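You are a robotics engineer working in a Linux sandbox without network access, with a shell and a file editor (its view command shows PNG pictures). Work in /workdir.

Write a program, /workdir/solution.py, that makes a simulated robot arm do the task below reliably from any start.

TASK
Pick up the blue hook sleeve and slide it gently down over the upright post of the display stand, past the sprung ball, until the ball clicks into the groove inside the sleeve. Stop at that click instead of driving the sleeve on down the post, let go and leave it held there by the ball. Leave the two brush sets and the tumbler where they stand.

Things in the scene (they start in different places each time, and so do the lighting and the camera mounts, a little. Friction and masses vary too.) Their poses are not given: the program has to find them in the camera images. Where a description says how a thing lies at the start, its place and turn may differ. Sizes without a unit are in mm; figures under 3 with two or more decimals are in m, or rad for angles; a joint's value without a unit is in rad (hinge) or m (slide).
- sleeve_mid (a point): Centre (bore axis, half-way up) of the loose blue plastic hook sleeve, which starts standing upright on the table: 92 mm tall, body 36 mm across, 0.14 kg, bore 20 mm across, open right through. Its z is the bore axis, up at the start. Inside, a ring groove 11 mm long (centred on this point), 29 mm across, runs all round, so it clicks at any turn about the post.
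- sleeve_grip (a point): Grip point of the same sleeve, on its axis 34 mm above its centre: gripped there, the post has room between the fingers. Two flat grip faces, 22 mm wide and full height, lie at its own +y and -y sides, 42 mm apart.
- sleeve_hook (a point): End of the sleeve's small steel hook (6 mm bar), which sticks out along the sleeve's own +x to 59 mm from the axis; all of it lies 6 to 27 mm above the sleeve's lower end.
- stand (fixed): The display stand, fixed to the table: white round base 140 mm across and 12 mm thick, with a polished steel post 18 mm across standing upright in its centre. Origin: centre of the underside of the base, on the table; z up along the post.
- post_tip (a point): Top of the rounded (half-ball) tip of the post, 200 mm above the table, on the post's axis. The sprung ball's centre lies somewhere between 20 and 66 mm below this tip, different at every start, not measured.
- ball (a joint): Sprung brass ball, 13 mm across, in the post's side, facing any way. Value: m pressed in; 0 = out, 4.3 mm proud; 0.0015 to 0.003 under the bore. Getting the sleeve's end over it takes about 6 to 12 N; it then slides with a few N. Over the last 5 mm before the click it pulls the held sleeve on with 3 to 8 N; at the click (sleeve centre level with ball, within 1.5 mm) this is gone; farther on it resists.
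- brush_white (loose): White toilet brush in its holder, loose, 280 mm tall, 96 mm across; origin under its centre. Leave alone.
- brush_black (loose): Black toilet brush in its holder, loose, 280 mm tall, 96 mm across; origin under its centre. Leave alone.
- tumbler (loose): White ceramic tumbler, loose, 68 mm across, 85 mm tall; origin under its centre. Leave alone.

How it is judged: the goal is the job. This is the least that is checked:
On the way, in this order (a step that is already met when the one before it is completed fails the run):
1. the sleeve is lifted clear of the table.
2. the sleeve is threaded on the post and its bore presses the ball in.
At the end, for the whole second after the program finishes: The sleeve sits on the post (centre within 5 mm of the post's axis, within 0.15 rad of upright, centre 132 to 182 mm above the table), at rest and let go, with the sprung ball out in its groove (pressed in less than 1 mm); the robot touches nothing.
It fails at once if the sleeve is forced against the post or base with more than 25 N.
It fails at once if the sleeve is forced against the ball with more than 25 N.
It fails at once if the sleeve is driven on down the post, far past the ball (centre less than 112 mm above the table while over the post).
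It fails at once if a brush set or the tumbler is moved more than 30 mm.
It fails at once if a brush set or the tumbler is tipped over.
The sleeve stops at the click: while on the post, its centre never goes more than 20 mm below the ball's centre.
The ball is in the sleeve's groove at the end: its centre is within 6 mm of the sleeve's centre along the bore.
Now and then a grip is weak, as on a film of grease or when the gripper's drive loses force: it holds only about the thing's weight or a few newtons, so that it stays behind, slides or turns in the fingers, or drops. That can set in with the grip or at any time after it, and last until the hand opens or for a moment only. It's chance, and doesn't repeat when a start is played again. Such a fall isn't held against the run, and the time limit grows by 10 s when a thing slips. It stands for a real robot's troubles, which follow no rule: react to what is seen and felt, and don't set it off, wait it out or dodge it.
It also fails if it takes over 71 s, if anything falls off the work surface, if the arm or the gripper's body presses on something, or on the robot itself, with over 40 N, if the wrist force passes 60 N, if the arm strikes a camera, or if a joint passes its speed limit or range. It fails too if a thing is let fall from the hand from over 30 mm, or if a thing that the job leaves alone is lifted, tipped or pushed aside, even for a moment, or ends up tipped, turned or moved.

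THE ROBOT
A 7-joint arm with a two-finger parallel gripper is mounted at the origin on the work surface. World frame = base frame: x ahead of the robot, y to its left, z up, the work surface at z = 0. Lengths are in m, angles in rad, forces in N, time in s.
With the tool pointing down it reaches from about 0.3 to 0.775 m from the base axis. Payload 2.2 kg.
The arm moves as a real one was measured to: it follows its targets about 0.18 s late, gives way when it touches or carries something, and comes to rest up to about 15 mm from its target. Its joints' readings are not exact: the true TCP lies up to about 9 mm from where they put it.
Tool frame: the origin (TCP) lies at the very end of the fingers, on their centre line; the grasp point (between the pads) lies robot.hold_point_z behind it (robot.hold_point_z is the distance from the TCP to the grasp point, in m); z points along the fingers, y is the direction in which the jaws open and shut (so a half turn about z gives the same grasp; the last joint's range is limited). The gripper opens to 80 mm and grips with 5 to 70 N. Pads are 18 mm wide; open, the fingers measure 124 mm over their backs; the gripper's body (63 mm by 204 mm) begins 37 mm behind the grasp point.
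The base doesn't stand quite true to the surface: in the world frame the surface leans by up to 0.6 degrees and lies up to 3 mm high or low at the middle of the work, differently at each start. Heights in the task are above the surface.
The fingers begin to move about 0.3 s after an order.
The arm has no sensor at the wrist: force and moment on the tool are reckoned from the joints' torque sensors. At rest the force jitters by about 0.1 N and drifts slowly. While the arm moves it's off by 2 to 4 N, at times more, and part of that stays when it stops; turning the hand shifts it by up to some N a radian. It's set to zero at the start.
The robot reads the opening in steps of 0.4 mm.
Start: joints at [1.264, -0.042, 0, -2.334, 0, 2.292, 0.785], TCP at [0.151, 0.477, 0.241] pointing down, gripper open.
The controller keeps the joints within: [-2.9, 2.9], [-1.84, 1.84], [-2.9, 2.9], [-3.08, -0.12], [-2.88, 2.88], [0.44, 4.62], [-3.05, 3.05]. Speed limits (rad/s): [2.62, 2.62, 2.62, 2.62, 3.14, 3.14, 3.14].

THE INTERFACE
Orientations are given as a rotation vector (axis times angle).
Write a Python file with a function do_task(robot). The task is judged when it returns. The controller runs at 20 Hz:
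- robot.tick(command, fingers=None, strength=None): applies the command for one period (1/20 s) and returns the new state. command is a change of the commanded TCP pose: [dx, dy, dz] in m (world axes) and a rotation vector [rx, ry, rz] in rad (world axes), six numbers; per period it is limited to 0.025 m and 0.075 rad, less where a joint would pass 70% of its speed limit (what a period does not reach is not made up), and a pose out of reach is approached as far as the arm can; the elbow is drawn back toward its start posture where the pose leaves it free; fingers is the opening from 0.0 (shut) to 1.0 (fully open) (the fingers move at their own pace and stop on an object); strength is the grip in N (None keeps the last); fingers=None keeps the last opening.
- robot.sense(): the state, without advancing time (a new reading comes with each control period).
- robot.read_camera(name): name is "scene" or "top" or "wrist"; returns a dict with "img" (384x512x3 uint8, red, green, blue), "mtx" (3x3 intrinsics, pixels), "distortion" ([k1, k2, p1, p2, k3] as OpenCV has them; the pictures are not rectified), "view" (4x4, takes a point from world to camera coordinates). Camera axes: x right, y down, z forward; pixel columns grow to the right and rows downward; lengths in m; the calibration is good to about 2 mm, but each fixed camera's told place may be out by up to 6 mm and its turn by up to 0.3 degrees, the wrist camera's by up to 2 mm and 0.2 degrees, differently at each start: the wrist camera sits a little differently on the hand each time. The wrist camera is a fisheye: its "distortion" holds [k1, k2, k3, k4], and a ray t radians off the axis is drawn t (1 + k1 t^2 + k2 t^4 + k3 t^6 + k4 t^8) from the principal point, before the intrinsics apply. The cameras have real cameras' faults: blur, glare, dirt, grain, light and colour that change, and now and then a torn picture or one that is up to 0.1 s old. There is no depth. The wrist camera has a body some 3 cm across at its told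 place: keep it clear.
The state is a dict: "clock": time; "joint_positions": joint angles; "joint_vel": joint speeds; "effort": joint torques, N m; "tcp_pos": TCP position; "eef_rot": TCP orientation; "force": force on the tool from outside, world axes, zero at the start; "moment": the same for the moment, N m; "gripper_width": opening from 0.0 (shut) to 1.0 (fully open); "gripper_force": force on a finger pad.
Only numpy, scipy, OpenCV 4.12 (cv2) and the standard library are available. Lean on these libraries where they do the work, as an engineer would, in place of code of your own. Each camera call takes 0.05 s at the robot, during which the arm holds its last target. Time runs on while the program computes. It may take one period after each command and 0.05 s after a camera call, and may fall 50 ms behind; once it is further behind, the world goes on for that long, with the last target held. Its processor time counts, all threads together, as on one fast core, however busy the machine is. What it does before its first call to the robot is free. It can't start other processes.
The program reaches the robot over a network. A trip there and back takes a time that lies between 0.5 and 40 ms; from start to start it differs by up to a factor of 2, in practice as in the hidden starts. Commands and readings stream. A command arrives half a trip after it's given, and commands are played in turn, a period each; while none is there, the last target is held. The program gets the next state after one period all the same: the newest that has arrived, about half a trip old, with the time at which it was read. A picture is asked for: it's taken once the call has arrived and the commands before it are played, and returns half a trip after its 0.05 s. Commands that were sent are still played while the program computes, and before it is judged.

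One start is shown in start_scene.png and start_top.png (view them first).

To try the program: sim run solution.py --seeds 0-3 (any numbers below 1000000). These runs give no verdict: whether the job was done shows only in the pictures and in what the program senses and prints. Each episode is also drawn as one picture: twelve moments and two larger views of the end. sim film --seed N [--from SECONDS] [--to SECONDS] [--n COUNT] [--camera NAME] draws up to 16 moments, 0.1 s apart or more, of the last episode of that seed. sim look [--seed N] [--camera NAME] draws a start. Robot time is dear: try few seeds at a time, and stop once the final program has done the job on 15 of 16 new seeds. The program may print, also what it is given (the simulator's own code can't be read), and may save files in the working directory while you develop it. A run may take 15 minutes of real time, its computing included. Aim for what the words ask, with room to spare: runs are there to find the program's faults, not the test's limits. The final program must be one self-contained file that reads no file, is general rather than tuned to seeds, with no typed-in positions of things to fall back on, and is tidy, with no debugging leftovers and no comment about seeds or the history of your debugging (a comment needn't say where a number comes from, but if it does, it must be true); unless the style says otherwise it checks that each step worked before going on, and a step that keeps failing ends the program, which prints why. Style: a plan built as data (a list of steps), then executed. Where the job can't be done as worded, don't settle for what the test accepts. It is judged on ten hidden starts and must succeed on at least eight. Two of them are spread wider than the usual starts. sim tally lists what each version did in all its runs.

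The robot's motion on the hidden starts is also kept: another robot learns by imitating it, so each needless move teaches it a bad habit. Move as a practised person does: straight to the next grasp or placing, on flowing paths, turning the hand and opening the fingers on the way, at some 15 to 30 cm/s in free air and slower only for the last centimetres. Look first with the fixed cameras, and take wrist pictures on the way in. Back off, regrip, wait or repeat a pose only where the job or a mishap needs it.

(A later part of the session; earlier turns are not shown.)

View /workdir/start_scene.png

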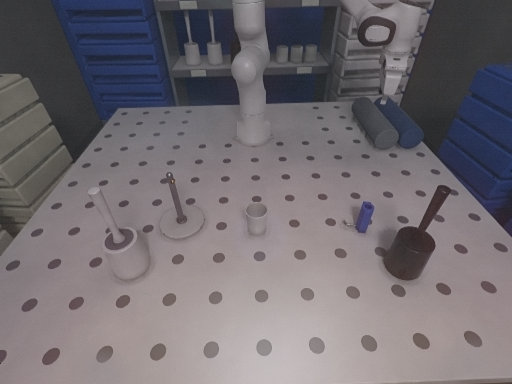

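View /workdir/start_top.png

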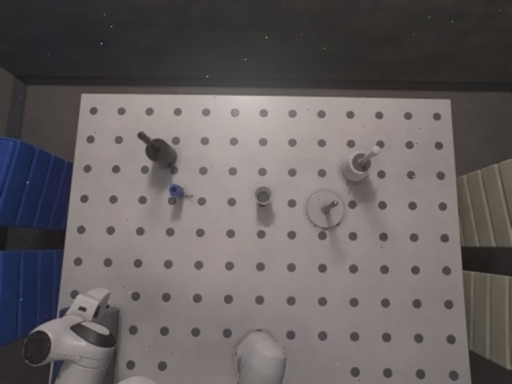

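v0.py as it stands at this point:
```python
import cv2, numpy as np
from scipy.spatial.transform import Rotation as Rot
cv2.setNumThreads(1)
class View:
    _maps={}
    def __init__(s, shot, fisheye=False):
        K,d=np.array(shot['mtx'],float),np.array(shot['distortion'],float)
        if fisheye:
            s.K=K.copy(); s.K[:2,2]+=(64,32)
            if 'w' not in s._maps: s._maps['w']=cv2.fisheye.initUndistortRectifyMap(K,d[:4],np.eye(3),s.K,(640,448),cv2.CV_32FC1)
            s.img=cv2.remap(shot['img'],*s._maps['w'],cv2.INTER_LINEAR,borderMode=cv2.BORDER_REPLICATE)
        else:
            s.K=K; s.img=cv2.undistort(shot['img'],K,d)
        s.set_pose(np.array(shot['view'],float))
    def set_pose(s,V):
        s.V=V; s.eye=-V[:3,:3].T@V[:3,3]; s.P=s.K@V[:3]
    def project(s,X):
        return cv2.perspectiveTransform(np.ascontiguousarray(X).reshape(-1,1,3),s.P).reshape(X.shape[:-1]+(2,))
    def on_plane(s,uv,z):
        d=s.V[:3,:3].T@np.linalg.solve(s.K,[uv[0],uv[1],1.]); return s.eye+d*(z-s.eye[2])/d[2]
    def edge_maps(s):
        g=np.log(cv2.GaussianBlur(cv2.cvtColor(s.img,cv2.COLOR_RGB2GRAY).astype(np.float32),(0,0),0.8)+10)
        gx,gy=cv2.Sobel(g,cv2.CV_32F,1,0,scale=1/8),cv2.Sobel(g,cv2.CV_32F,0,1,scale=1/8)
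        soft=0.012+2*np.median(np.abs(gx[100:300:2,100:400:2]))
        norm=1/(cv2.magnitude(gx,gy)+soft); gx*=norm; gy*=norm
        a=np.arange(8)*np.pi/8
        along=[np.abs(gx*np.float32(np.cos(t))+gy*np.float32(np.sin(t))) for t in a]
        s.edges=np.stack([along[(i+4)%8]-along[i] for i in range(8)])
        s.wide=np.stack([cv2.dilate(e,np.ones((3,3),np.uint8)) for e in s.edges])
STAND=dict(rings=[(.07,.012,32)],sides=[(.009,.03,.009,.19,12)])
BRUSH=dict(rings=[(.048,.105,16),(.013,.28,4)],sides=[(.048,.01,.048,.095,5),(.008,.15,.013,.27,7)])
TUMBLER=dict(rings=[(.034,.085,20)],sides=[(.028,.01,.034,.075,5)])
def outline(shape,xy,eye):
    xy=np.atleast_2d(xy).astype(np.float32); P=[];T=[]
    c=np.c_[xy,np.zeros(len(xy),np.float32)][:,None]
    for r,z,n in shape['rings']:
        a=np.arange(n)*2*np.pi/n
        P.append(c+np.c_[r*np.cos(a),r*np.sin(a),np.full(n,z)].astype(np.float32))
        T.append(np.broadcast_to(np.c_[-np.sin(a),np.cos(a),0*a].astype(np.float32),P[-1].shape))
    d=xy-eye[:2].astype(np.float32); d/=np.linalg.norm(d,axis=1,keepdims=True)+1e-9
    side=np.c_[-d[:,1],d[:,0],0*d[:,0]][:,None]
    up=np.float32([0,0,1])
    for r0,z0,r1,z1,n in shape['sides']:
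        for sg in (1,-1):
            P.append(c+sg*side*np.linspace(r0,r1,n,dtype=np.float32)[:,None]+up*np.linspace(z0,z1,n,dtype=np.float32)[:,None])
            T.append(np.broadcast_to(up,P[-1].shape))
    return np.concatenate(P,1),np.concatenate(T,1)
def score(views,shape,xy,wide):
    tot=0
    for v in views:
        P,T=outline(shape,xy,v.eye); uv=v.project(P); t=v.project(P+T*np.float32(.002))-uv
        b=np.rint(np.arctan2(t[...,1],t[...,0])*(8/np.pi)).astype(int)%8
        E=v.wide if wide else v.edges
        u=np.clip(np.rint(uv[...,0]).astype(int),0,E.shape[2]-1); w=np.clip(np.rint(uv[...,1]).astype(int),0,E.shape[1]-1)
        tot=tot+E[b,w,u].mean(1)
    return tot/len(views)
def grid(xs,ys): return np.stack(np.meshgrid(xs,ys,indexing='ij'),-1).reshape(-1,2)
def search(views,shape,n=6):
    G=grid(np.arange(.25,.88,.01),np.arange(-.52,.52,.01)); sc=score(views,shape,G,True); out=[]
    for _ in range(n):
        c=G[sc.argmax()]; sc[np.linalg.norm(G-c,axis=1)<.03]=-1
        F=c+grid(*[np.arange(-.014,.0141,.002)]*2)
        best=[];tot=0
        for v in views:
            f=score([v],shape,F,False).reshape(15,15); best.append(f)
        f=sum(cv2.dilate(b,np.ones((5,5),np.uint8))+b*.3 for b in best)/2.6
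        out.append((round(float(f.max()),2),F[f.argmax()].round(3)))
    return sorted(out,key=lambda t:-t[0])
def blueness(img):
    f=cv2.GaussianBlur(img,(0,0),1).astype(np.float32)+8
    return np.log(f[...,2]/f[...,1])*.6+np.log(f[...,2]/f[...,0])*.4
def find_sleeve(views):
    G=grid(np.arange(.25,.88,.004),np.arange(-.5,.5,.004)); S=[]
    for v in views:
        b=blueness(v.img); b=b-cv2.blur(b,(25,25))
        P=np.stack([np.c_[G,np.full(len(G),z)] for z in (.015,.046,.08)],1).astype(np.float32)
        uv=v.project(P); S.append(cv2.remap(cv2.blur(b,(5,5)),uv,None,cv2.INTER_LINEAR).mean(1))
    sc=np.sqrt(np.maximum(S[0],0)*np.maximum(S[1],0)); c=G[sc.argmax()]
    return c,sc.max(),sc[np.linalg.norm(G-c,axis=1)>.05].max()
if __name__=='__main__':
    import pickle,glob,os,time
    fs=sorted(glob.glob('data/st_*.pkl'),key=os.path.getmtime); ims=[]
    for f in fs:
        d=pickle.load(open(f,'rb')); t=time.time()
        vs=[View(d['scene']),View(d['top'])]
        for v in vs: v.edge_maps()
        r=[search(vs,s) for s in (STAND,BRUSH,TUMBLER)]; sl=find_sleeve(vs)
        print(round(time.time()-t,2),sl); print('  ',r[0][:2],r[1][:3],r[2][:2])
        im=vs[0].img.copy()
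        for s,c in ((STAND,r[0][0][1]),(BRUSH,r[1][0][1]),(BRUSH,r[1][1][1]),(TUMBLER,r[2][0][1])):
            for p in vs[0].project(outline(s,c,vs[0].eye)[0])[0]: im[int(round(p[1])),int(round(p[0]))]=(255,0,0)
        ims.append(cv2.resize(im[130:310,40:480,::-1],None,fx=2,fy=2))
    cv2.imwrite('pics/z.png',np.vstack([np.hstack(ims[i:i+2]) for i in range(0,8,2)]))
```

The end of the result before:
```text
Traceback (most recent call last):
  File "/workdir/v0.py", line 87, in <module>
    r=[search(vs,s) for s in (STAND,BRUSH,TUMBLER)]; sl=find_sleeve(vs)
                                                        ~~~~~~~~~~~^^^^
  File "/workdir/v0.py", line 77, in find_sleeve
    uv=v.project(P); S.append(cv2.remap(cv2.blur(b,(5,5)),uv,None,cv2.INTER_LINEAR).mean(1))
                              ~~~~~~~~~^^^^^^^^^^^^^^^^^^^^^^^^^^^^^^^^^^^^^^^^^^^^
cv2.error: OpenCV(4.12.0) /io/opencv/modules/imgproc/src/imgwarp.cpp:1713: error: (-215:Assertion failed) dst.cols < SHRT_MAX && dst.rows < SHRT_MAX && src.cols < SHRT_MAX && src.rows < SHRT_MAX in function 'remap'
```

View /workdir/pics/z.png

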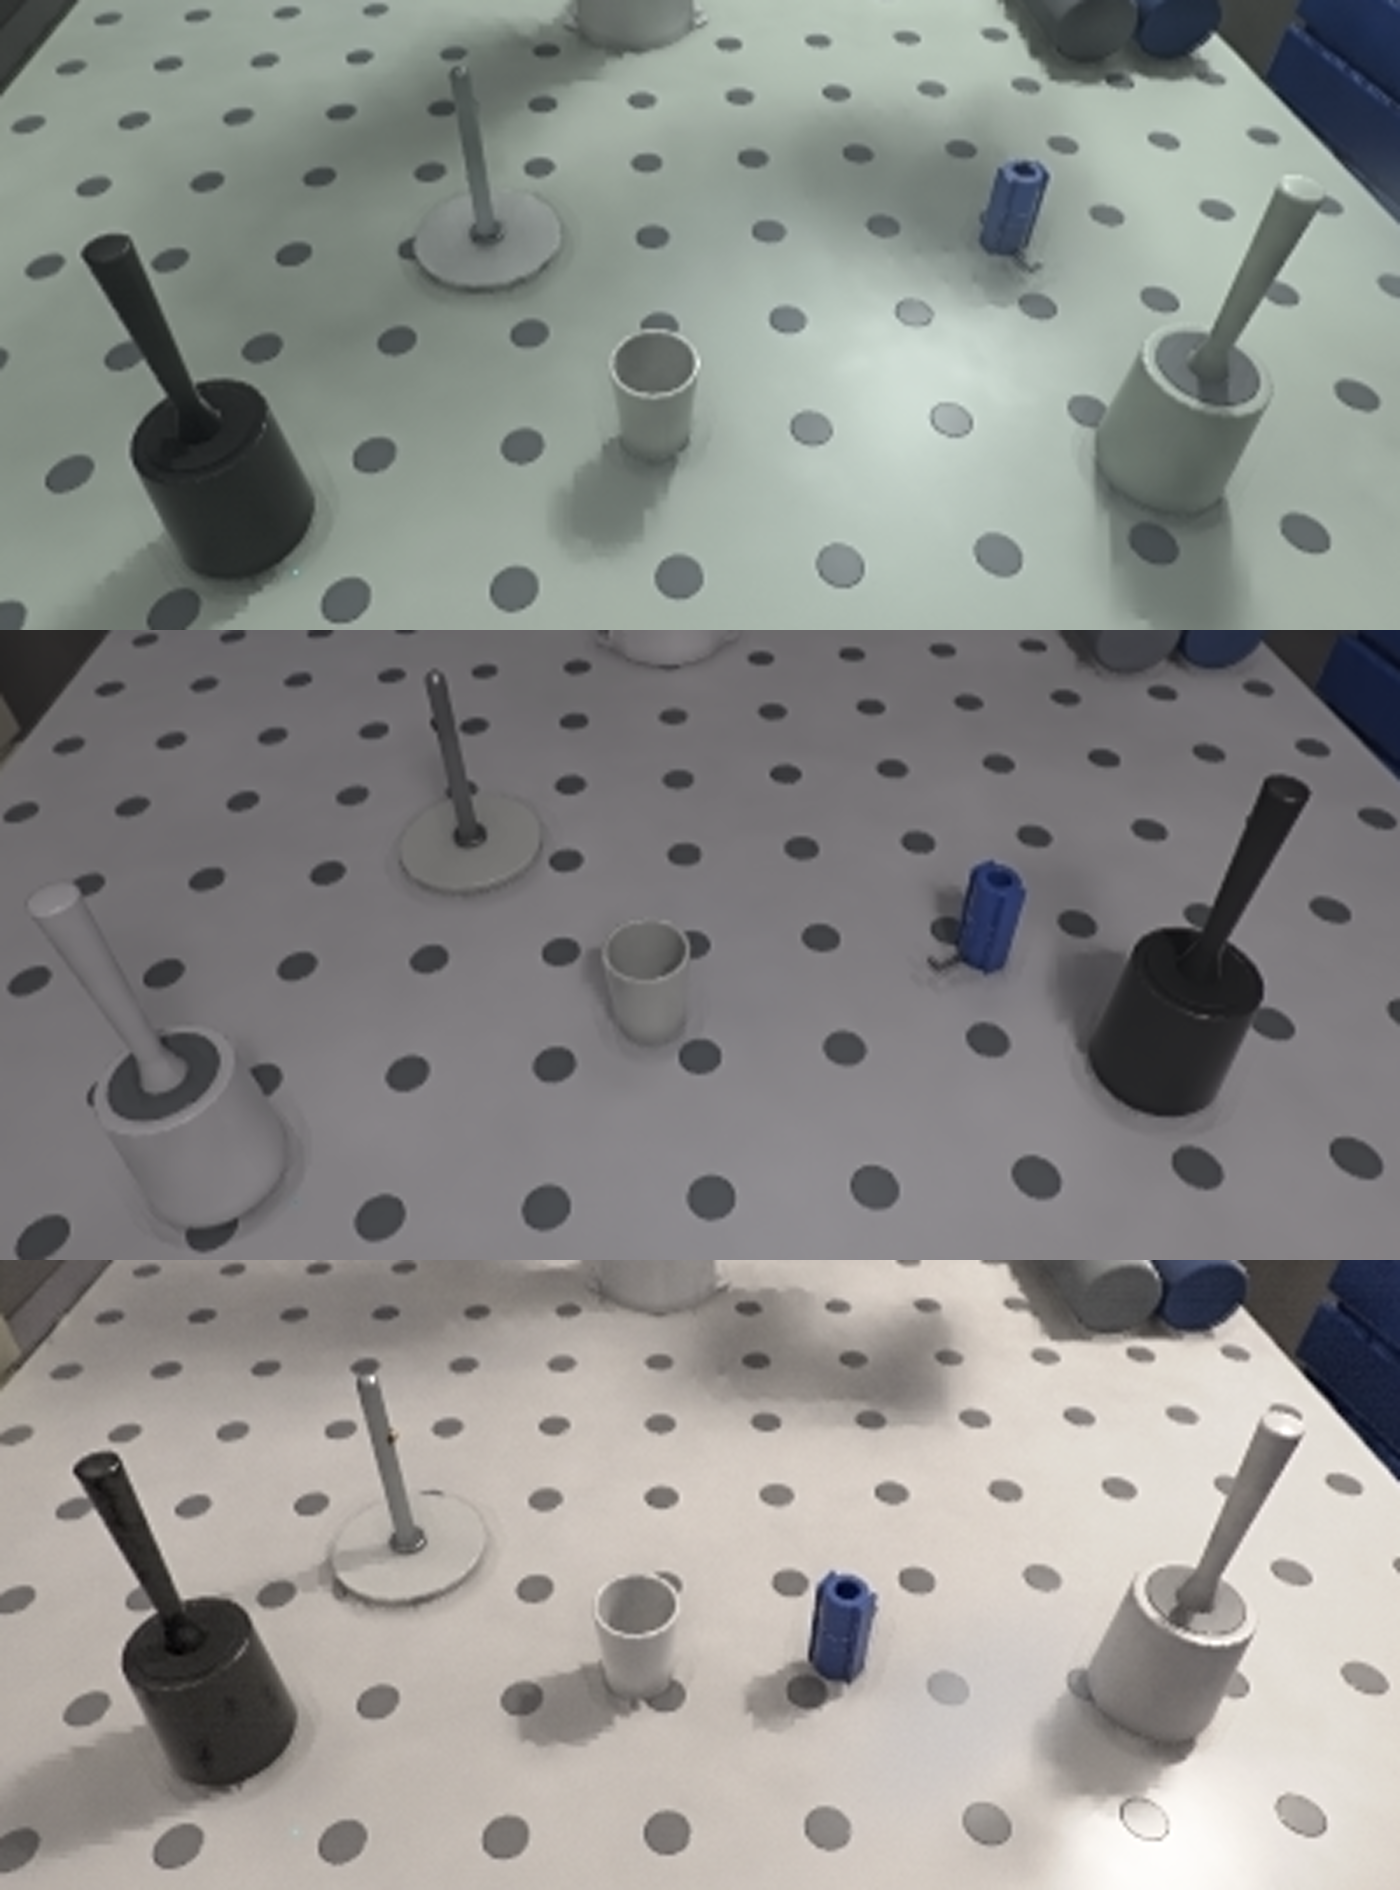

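```bash
cd /workdir; sed -i 's/grid(np.arange(.25,.88,.004),np.arange(-.5,.5,.004))/grid(np.arange(.25,.88,.005),np.arange(-.5,.5,.005))/' v0.py; python3 v0.py | sed 's/array//g'
```

View /workdir/pics/z.png

```text
0.31 (([0.455, 0.35 ]), np.float32(0.26538932), np.float32(0.029615115))
   [(0.44, ([ 0.42, -0.16])), (0.33, ([ 0.438, -0.156]))] [(0.45, ([ 0.72 , -0.308])), (0.38, ([0.708, 0.382])), (0.3, ([ 0.71 , -0.294]))] [(0.49, ([ 0.654, -0.004])), (0.44, ([ 0.722, -0.314]))]
0.27 (([ 0.62 , -0.075]), np.float32(0.26772365), np.float32(0.0256684))
   [(0.43, ([0.472, 0.204])), (0.41, ([0.452, 0.208]))] [(0.43, ([0.7  , 0.348])), (0.37, ([0.684, 0.36 ])), (0.3, ([ 0.726, -0.392]))] [(0.49, ([0.564, 0.016])), (0.34, ([0.716, 0.348]))]
0.27 (([ 0.485, -0.075]), np.float32(0.32266718), np.float32(0.017206434))
   [(0.54, ([0.592, 0.192])), (0.24, ([ 0.73 , -0.358]))] [(0.4, ([ 0.712, -0.338])), (0.29, ([ 0.722, -0.324])), (0.28, ([0.746, 0.352]))] [(0.46, ([0.608, 0.034])), (0.38, ([ 0.71 , -0.352]))]
0.27 (([0.565, 0.12 ]), np.float32(0.17454532), np.float32(0.067904115))
   [(0.47, ([ 0.52 , -0.082])), (0.23, ([ 0.44 , -0.094]))] [(0.44, ([0.7  , 0.372])), (0.27, ([ 0.718, -0.364])), (0.23, ([0.648, 0.308]))] [(0.49, ([0.586, 0.026])), (0.39, ([ 0.706, -0.378]))]
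0.28 (([ 0.51 , -0.265]), np.float32(0.18466756), np.float32(0.032517534))
   [(0.37, ([0.62 , 0.288])), (0.27, ([0.64 , 0.274]))] [(0.49, ([ 0.682, -0.358])), (0.41, ([0.766, 0.364])), (0.3, ([0.754, 0.354]))] [(0.5, ([0.626, 0.046])), (0.42, ([ 0.698, -0.358]))]
0.28 (([0.625, 0.1  ]), np.float32(0.3113154), np.float32(0.02796315))
   [(0.52, ([ 0.464, -0.268])), (0.32, ([ 0.476, -0.264]))] [(0.45, ([0.728, 0.336])), (0.27, ([ 0.73 , -0.356])), (0.24, ([0.714, 0.346]))] [(0.5, ([ 0.61 , -0.026])), (0.36, ([0.732, 0.35 ]))]
0.28 (([ 0.59, -0.13]), np.float32(0.269661), np.float32(0.035852063))
   [(0.43, ([0.516, 0.256])), (0.3, ([0.538, 0.248]))] [(0.43, ([ 0.732, -0.356])), (0.37, ([0.728, 0.314])), (0.31, ([ 0.724, -0.36 ]))] [(0.45, ([0.64 , 0.028])), (0.4, ([ 0.726, -0.368]))]
0.28 (([0.575, 0.25 ]), np.float32(0.33066726), np.float32(0.017789744))
   [(0.46, ([ 0.392, -0.21 ])), (0.39, ([ 0.41 , -0.204]))] [(0.44, ([0.692, 0.346])), (0.26, ([0.706, 0.334])), (0.25, ([0.602, 0.31 ]))] [(0.42, ([ 0.616, -0.042])), (0.37, ([0.7  , 0.348]))]
0.28 (([ 0.615, -0.22 ]), np.float32(0.24864748), np.float32(0.03656917))
   [(0.44, ([0.454, 0.148])), (0.36, ([0.468, 0.146]))] [(0.52, ([0.678, 0.34 ])), (0.37, ([ 0.74 , -0.342])), (0.31, ([0.656, 0.348]))] [(0.53, ([0.696, 0.02 ])), (0.46, ([0.67 , 0.358]))]
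0.29 (([0.645, 0.145]), np.float32(0.3025883), np.float32(0.02456698))
   [(0.52, ([ 0.498, -0.226])), (0.43, ([ 0.48 , -0.234]))] [(0.45, ([ 0.694, -0.33 ])), (0.32, ([0.668, 0.394])), (0.31, ([ 0.674, -0.338]))] [(0.44, ([ 0.644, -0.022])), (0.35, ([0.686, 0.394]))]
0.27 (([ 0.48 , -0.145]), np.float32(0.32371613), np.float32(0.02283644))
   [(0.52, ([0.534, 0.068])), (0.21, ([0.734, 0.356]))] [(0.42, ([ 0.69 , -0.354])), (0.36, ([0.738, 0.352])), (0.29, ([ 0.702, -0.37 ]))] [(0.48, ([ 0.69 , -0.364])), (0.47, ([ 0.644, -0.038]))]
0.28 (([ 0.575, -0.22 ]), np.float32(0.3176489), np.float32(0.019818112))
   [(0.43, ([0.43 , 0.076])), (0.34, ([0.448, 0.074]))] [(0.47, ([ 0.702, -0.386])), (0.34, ([0.664, 0.328])), (0.27, ([ 0.71 , -0.374]))] [(0.43, ([0.646, 0.014])), (0.43, ([0.672, 0.338]))]
```

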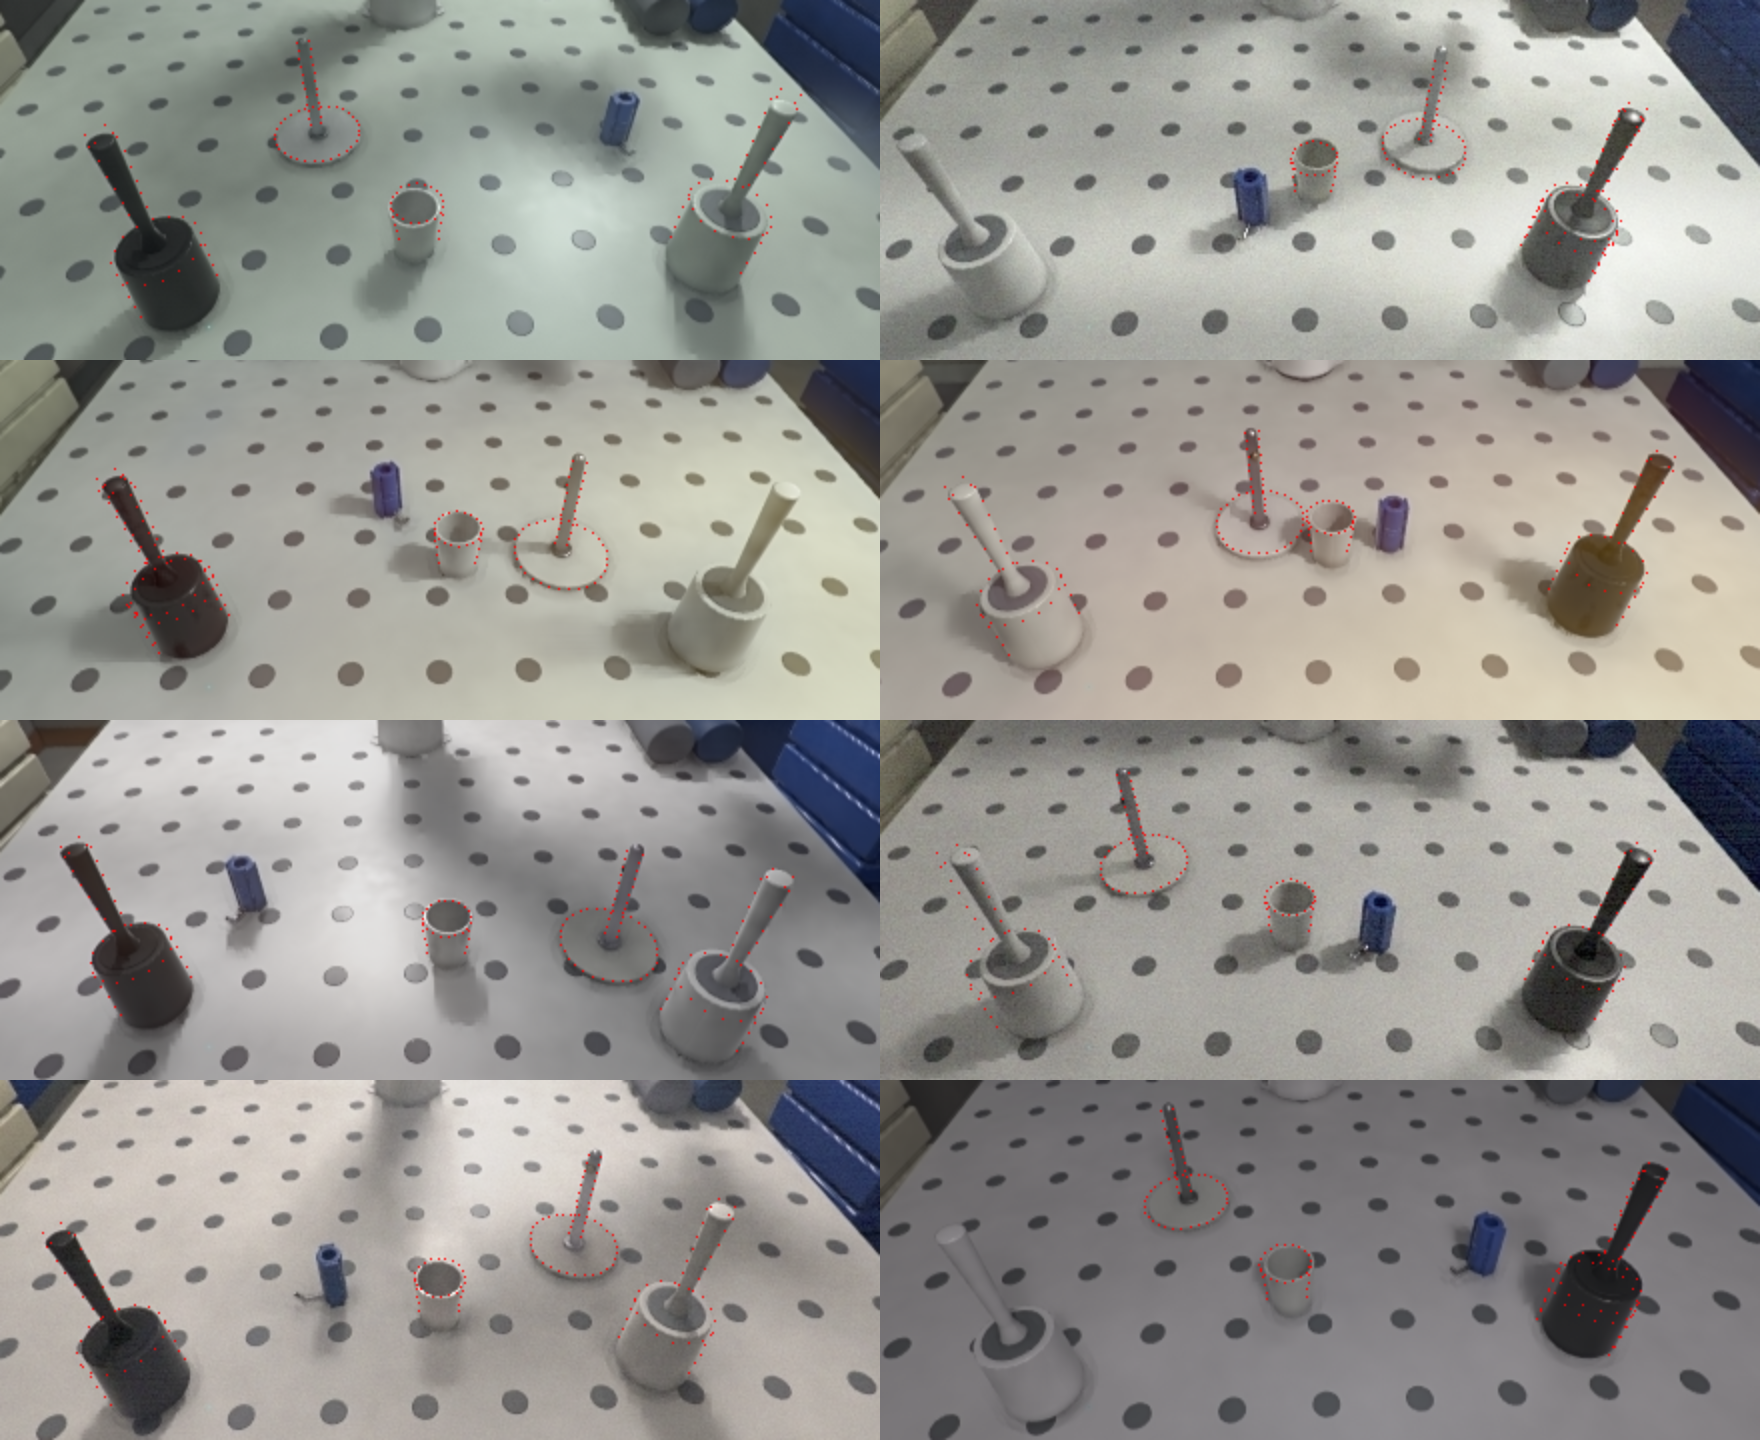

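```bash
cd /workdir; sed '/^if __name__/,$d' v0.py > probe2.py; cat >> probe2.py <<'E'
import pickle
def do_task(robot):
    vs=[View(robot.read_camera('scene')),View(robot.read_camera('top'))]
    for v in vs: v.edge_maps()
    st=search(vs,STAND)[0][1]; sl=find_sleeve(vs)[0]
    s=robot.sense(); print(st,sl,s['clock'])
    C={'p':np.array(s['tcp_pos']),'R':Rot.from_rotvec(s['eef_rot'])}; log=[];pics=[]
    def down(y): return Rot.from_euler('z',y)*Rot.from_euler('x',np.pi)
    def step(p,R,f=None):
        s=robot.tick(np.r_[p-C['p'],(R*C['R'].inv()).as_rotvec()],f); C['p'],C['R']=p,R
        log.append((s,p,R.as_rotvec())); return s
    def pic():
        a=robot.sense(); c=robot.read_camera('wrist'); pics.append((c,a,robot.sense()))
    def move(p,R,T,lin=False,every=0,f=None):
        p0,R0=C['p'],C['R']; n=int(T*20); w=(R*R0.inv()).as_rotvec()
        for i in range(1,n+1):
            u=i/n; u=u if lin else u*u*(3-2*u)
            step(p0+(np.array(p)-p0)*u,Rot.from_rotvec(w*u)*R0,f)
            if every and i%every==0: pic()
    def hold(T): move(C['p'],C['R'],T)
    move([*sl,.25],down(0),2.5); hold(1); pic()
    move([*sl,.125],down(0),1.5,every=6); hold(1); pic()
    move([*sl,.33],down(0),1.5); 
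    move([*st,.33],down(0),2.5,every=8); hold(1); pic()
    move([*st,.29],down(0),2,lin=True); hold(1); pic()
    move([*st,.26],down(0),3,lin=True); hold(1); pic()
    move([st[0]+.015,st[1],.26],down(0),1.5,lin=True); hold(.5)
    move([st[0]+.015,st[1]+.015,.26],down(0),1.5,lin=True,f=0.); hold(1); pic()
    pickle.dump((log,pics,st,sl),open('data/p2.pkl','wb'))
E
sim run probe2.py --seeds 1
cat > plot.py <<'E'
import cv2,numpy as np
def plot(rows,fn,W=1500,H=230):
    out=[]
    for title,x,ys in rows:
        im=np.full((H,W,3),255,np.uint8); x=np.asarray(x,float); ys=np.asarray(ys,float).reshape(len(x),-1)
        lo,hi=np.nanmin(ys),np.nanmax(ys)+1e-9; X=lambda v:50+(v-x.min())/(np.ptp(x)+1e-9)*(W-60); Y=lambda v:H-20-(v-lo)/(hi-lo)*(H-35)
        def ticks(a,b,n):
            s=10**np.floor(np.log10((b-a)/n)); s*=[m for m in (1,2,5,10) if (b-a)/(s*m)<=n][0]; return np.arange(np.ceil(a/s)*s,b,s)
        for t in ticks(lo,hi,8): cv2.line(im,(50,int(Y(t))),(W,int(Y(t))),(220,)*3); cv2.putText(im,'%.4g'%round(t,6),(2,int(Y(t))+4),0,.4,(0,0,0))
        for t in ticks(x.min(),x.max(),30): cv2.line(im,(int(X(t)),0),(int(X(t)),H-20),(220,)*3); cv2.putText(im,'%.4g'%round(t,6),(int(X(t))-8,H-5),0,.4,(0,0,0))
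        for y,c in zip(ys.T,[(0,0,255),(0,150,0),(255,0,0),(0,0,0),(200,0,200),(0,160,220),(160,160,0)]):
            cv2.polylines(im,[(np.c_[X(x),Y(y)]*16).astype(np.int32)],False,c,1,cv2.LINE_AA,4)
        cv2.putText(im,title,(60,14),0,.5,(0,0,0)); out.append(im)
    cv2.imwrite(fn,np.vstack(out))
E
cat > a2.py <<'E'
import pickle,cv2,numpy as np
from plot import plot
from scipy.spatial.transform import Rotation as Rot
log,pics,st,sl=pickle.load(open('data/p2.pkl','rb'))
t=np.array([l[0]['clock'] for l in log]); g=lambda k:np.array([l[0][k] for l in log]); c=np.array([l[1] for l in log])
er=(Rot.from_rotvec(g('eef_rot'))*Rot.from_rotvec([l[2] for l in log]).inv()).as_rotvec()
plot([('pos',t,np.c_[g('tcp_pos'),c]),('err mm',t,np.clip((g('tcp_pos')-c)*1e3,-20,20)),('rot err',t,np.clip(er,-.05,.05)),('vel',t,np.clip(np.gradient(g('tcp_pos'),t,axis=0)*1e3,-40,40)),('force',t,g('force')),('mom',t,g('moment')),('w',t,g('gripper_width'))],'pics/p.png')
ims=[p[0]['img'][:,:,::-1] for p in pics]; print(len(ims)); ims+=[ims[0]*0]*3
cv2.imwrite('pics/z.png',np.vstack([np.hstack(ims[i:i+4]) for i in range(0,len(ims)-3,4)]))
np.set_printoptions(precision=4,suppress=True)
for c,a,b in pics:
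    T=np.eye(4);T[:3,:3]=Rot.from_rotvec(b['eef_rot']).as_matrix();T[:3,3]=b['tcp_pos']
    X=np.linalg.inv(c['view']@T); print(round(a['clock'],3),round(b['clock'],3),X[:3,3],Rot.from_matrix(X[:3,:3]).as_rotvec(),b['tcp_pos']-a['tcp_pos'], list(c))
E
python3 a2.py
```

View /workdir/pics/p.png

View /workdir/pics/z.png

```text
seed 1: ran (24.92 s, 0.1 s of it while the program computed)
  peaks (forces smoothed over 0.04 s; joint_speed as a share of its limit): {'wrist_N': 1.54, 'joint_speed': 0.18}
  printed:
    [ 0.42 -0.16] [0.455 0.35 ] 0.2083
seed 1 drawn, picture: /workdir/pics/film_13_1.png
1 run
17
3.708 3.758 [ 0.0691 -0.0246 -0.0923] [-0.2555 -0.2545  1.5553] [-0.      0.0001 -0.    ] ['img', 'mtx', 'distortion', 'view']
4.058 4.117 [ 0.0691 -0.0246 -0.0939] [-0.2526 -0.2545  1.5553] [-0.0002 -0.0001 -0.0016] ['img', 'mtx', 'distortion', 'view']
4.417 4.467 [ 0.0684 -0.024  -0.0967] [-0.2553 -0.2558  1.5553] [ 0.0008  0.0004 -0.0044] ['img', 'mtx', 'distortion', 'view']
4.767 4.825 [ 0.0691 -0.0245 -0.099 ] [-0.2555 -0.2558  1.5554] [ 0.0001 -0.0001 -0.0068] ['img', 'mtx', 'distortion', 'view']
5.125 5.175 [ 0.0692 -0.0245 -0.1007] [-0.256  -0.2549  1.555 ] [-0.0001  0.     -0.0047] ['img', 'mtx', 'distortion', 'view']
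5.475 5.525 [ 0.0691 -0.0245 -0.0945] [-0.2551 -0.2547  1.5554] [-0.      0.     -0.0022] ['img', 'mtx', 'distortion', 'view']
6.525 6.583 [ 0.0691 -0.0246 -0.0923] [-0.2555 -0.2545  1.5553] [-0.  0. -0.] ['img', 'mtx', 'distortion', 'view']
8.483 8.533 [ 0.068  -0.0288 -0.0924] [-0.2545 -0.2552  1.5497] [ 0.001  -0.0039 -0.0001] ['img', 'mtx', 'distortion', 'view']
8.933 8.992 [ 0.0691 -0.037  -0.0922] [-0.2532 -0.2545  1.5547] [-0.0004 -0.0145  0.0004] ['img', 'mtx', 'distortion', 'view']
9.392 9.442 [ 0.0694 -0.0401 -0.0925] [-0.2548 -0.2545  1.555 ] [-0.0007 -0.0155 -0.    ] ['img', 'mtx', 'distortion', 'view']
9.842 9.9 [ 0.0701 -0.0426 -0.0924] [-0.2567 -0.2545  1.5552] [-0.0013 -0.0178 -0.0001] ['img', 'mtx', 'distortion', 'view']
10.3 10.35 [ 0.0706 -0.0365 -0.0928] [-0.2561 -0.2532  1.5556] [-0.0018 -0.0117 -0.0005] ['img', 'mtx', 'distortion', 'view']
10.75 10.808 [ 0.0706 -0.0307 -0.0913] [-0.2568 -0.2569  1.5555] [-0.0014 -0.0062  0.0007] ['img', 'mtx', 'distortion', 'view']
11.908 11.958 [ 0.0691 -0.0246 -0.0923] [-0.2553 -0.2549  1.5552] [-0. -0.  0.] ['img', 'mtx', 'distortion', 'view']
14.958 15.008 [ 0.0691 -0.0246 -0.0923] [-0.2554 -0.2548  1.5553] [-0. -0.  0.] ['img', 'mtx', 'distortion', 'view']
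19.008 19.067 [ 0.0691 -0.0246 -0.0923] [-0.2554 -0.2549  1.5553] [0. 0. 0.] ['img', 'mtx', 'distortion', 'view']
23.567 23.617 [ 0.0691 -0.0246 -0.0923] [-0.2554 -0.2549  1.5553] [0. 0. 0.] ['img', 'mtx', 'distortion', 'view']
```

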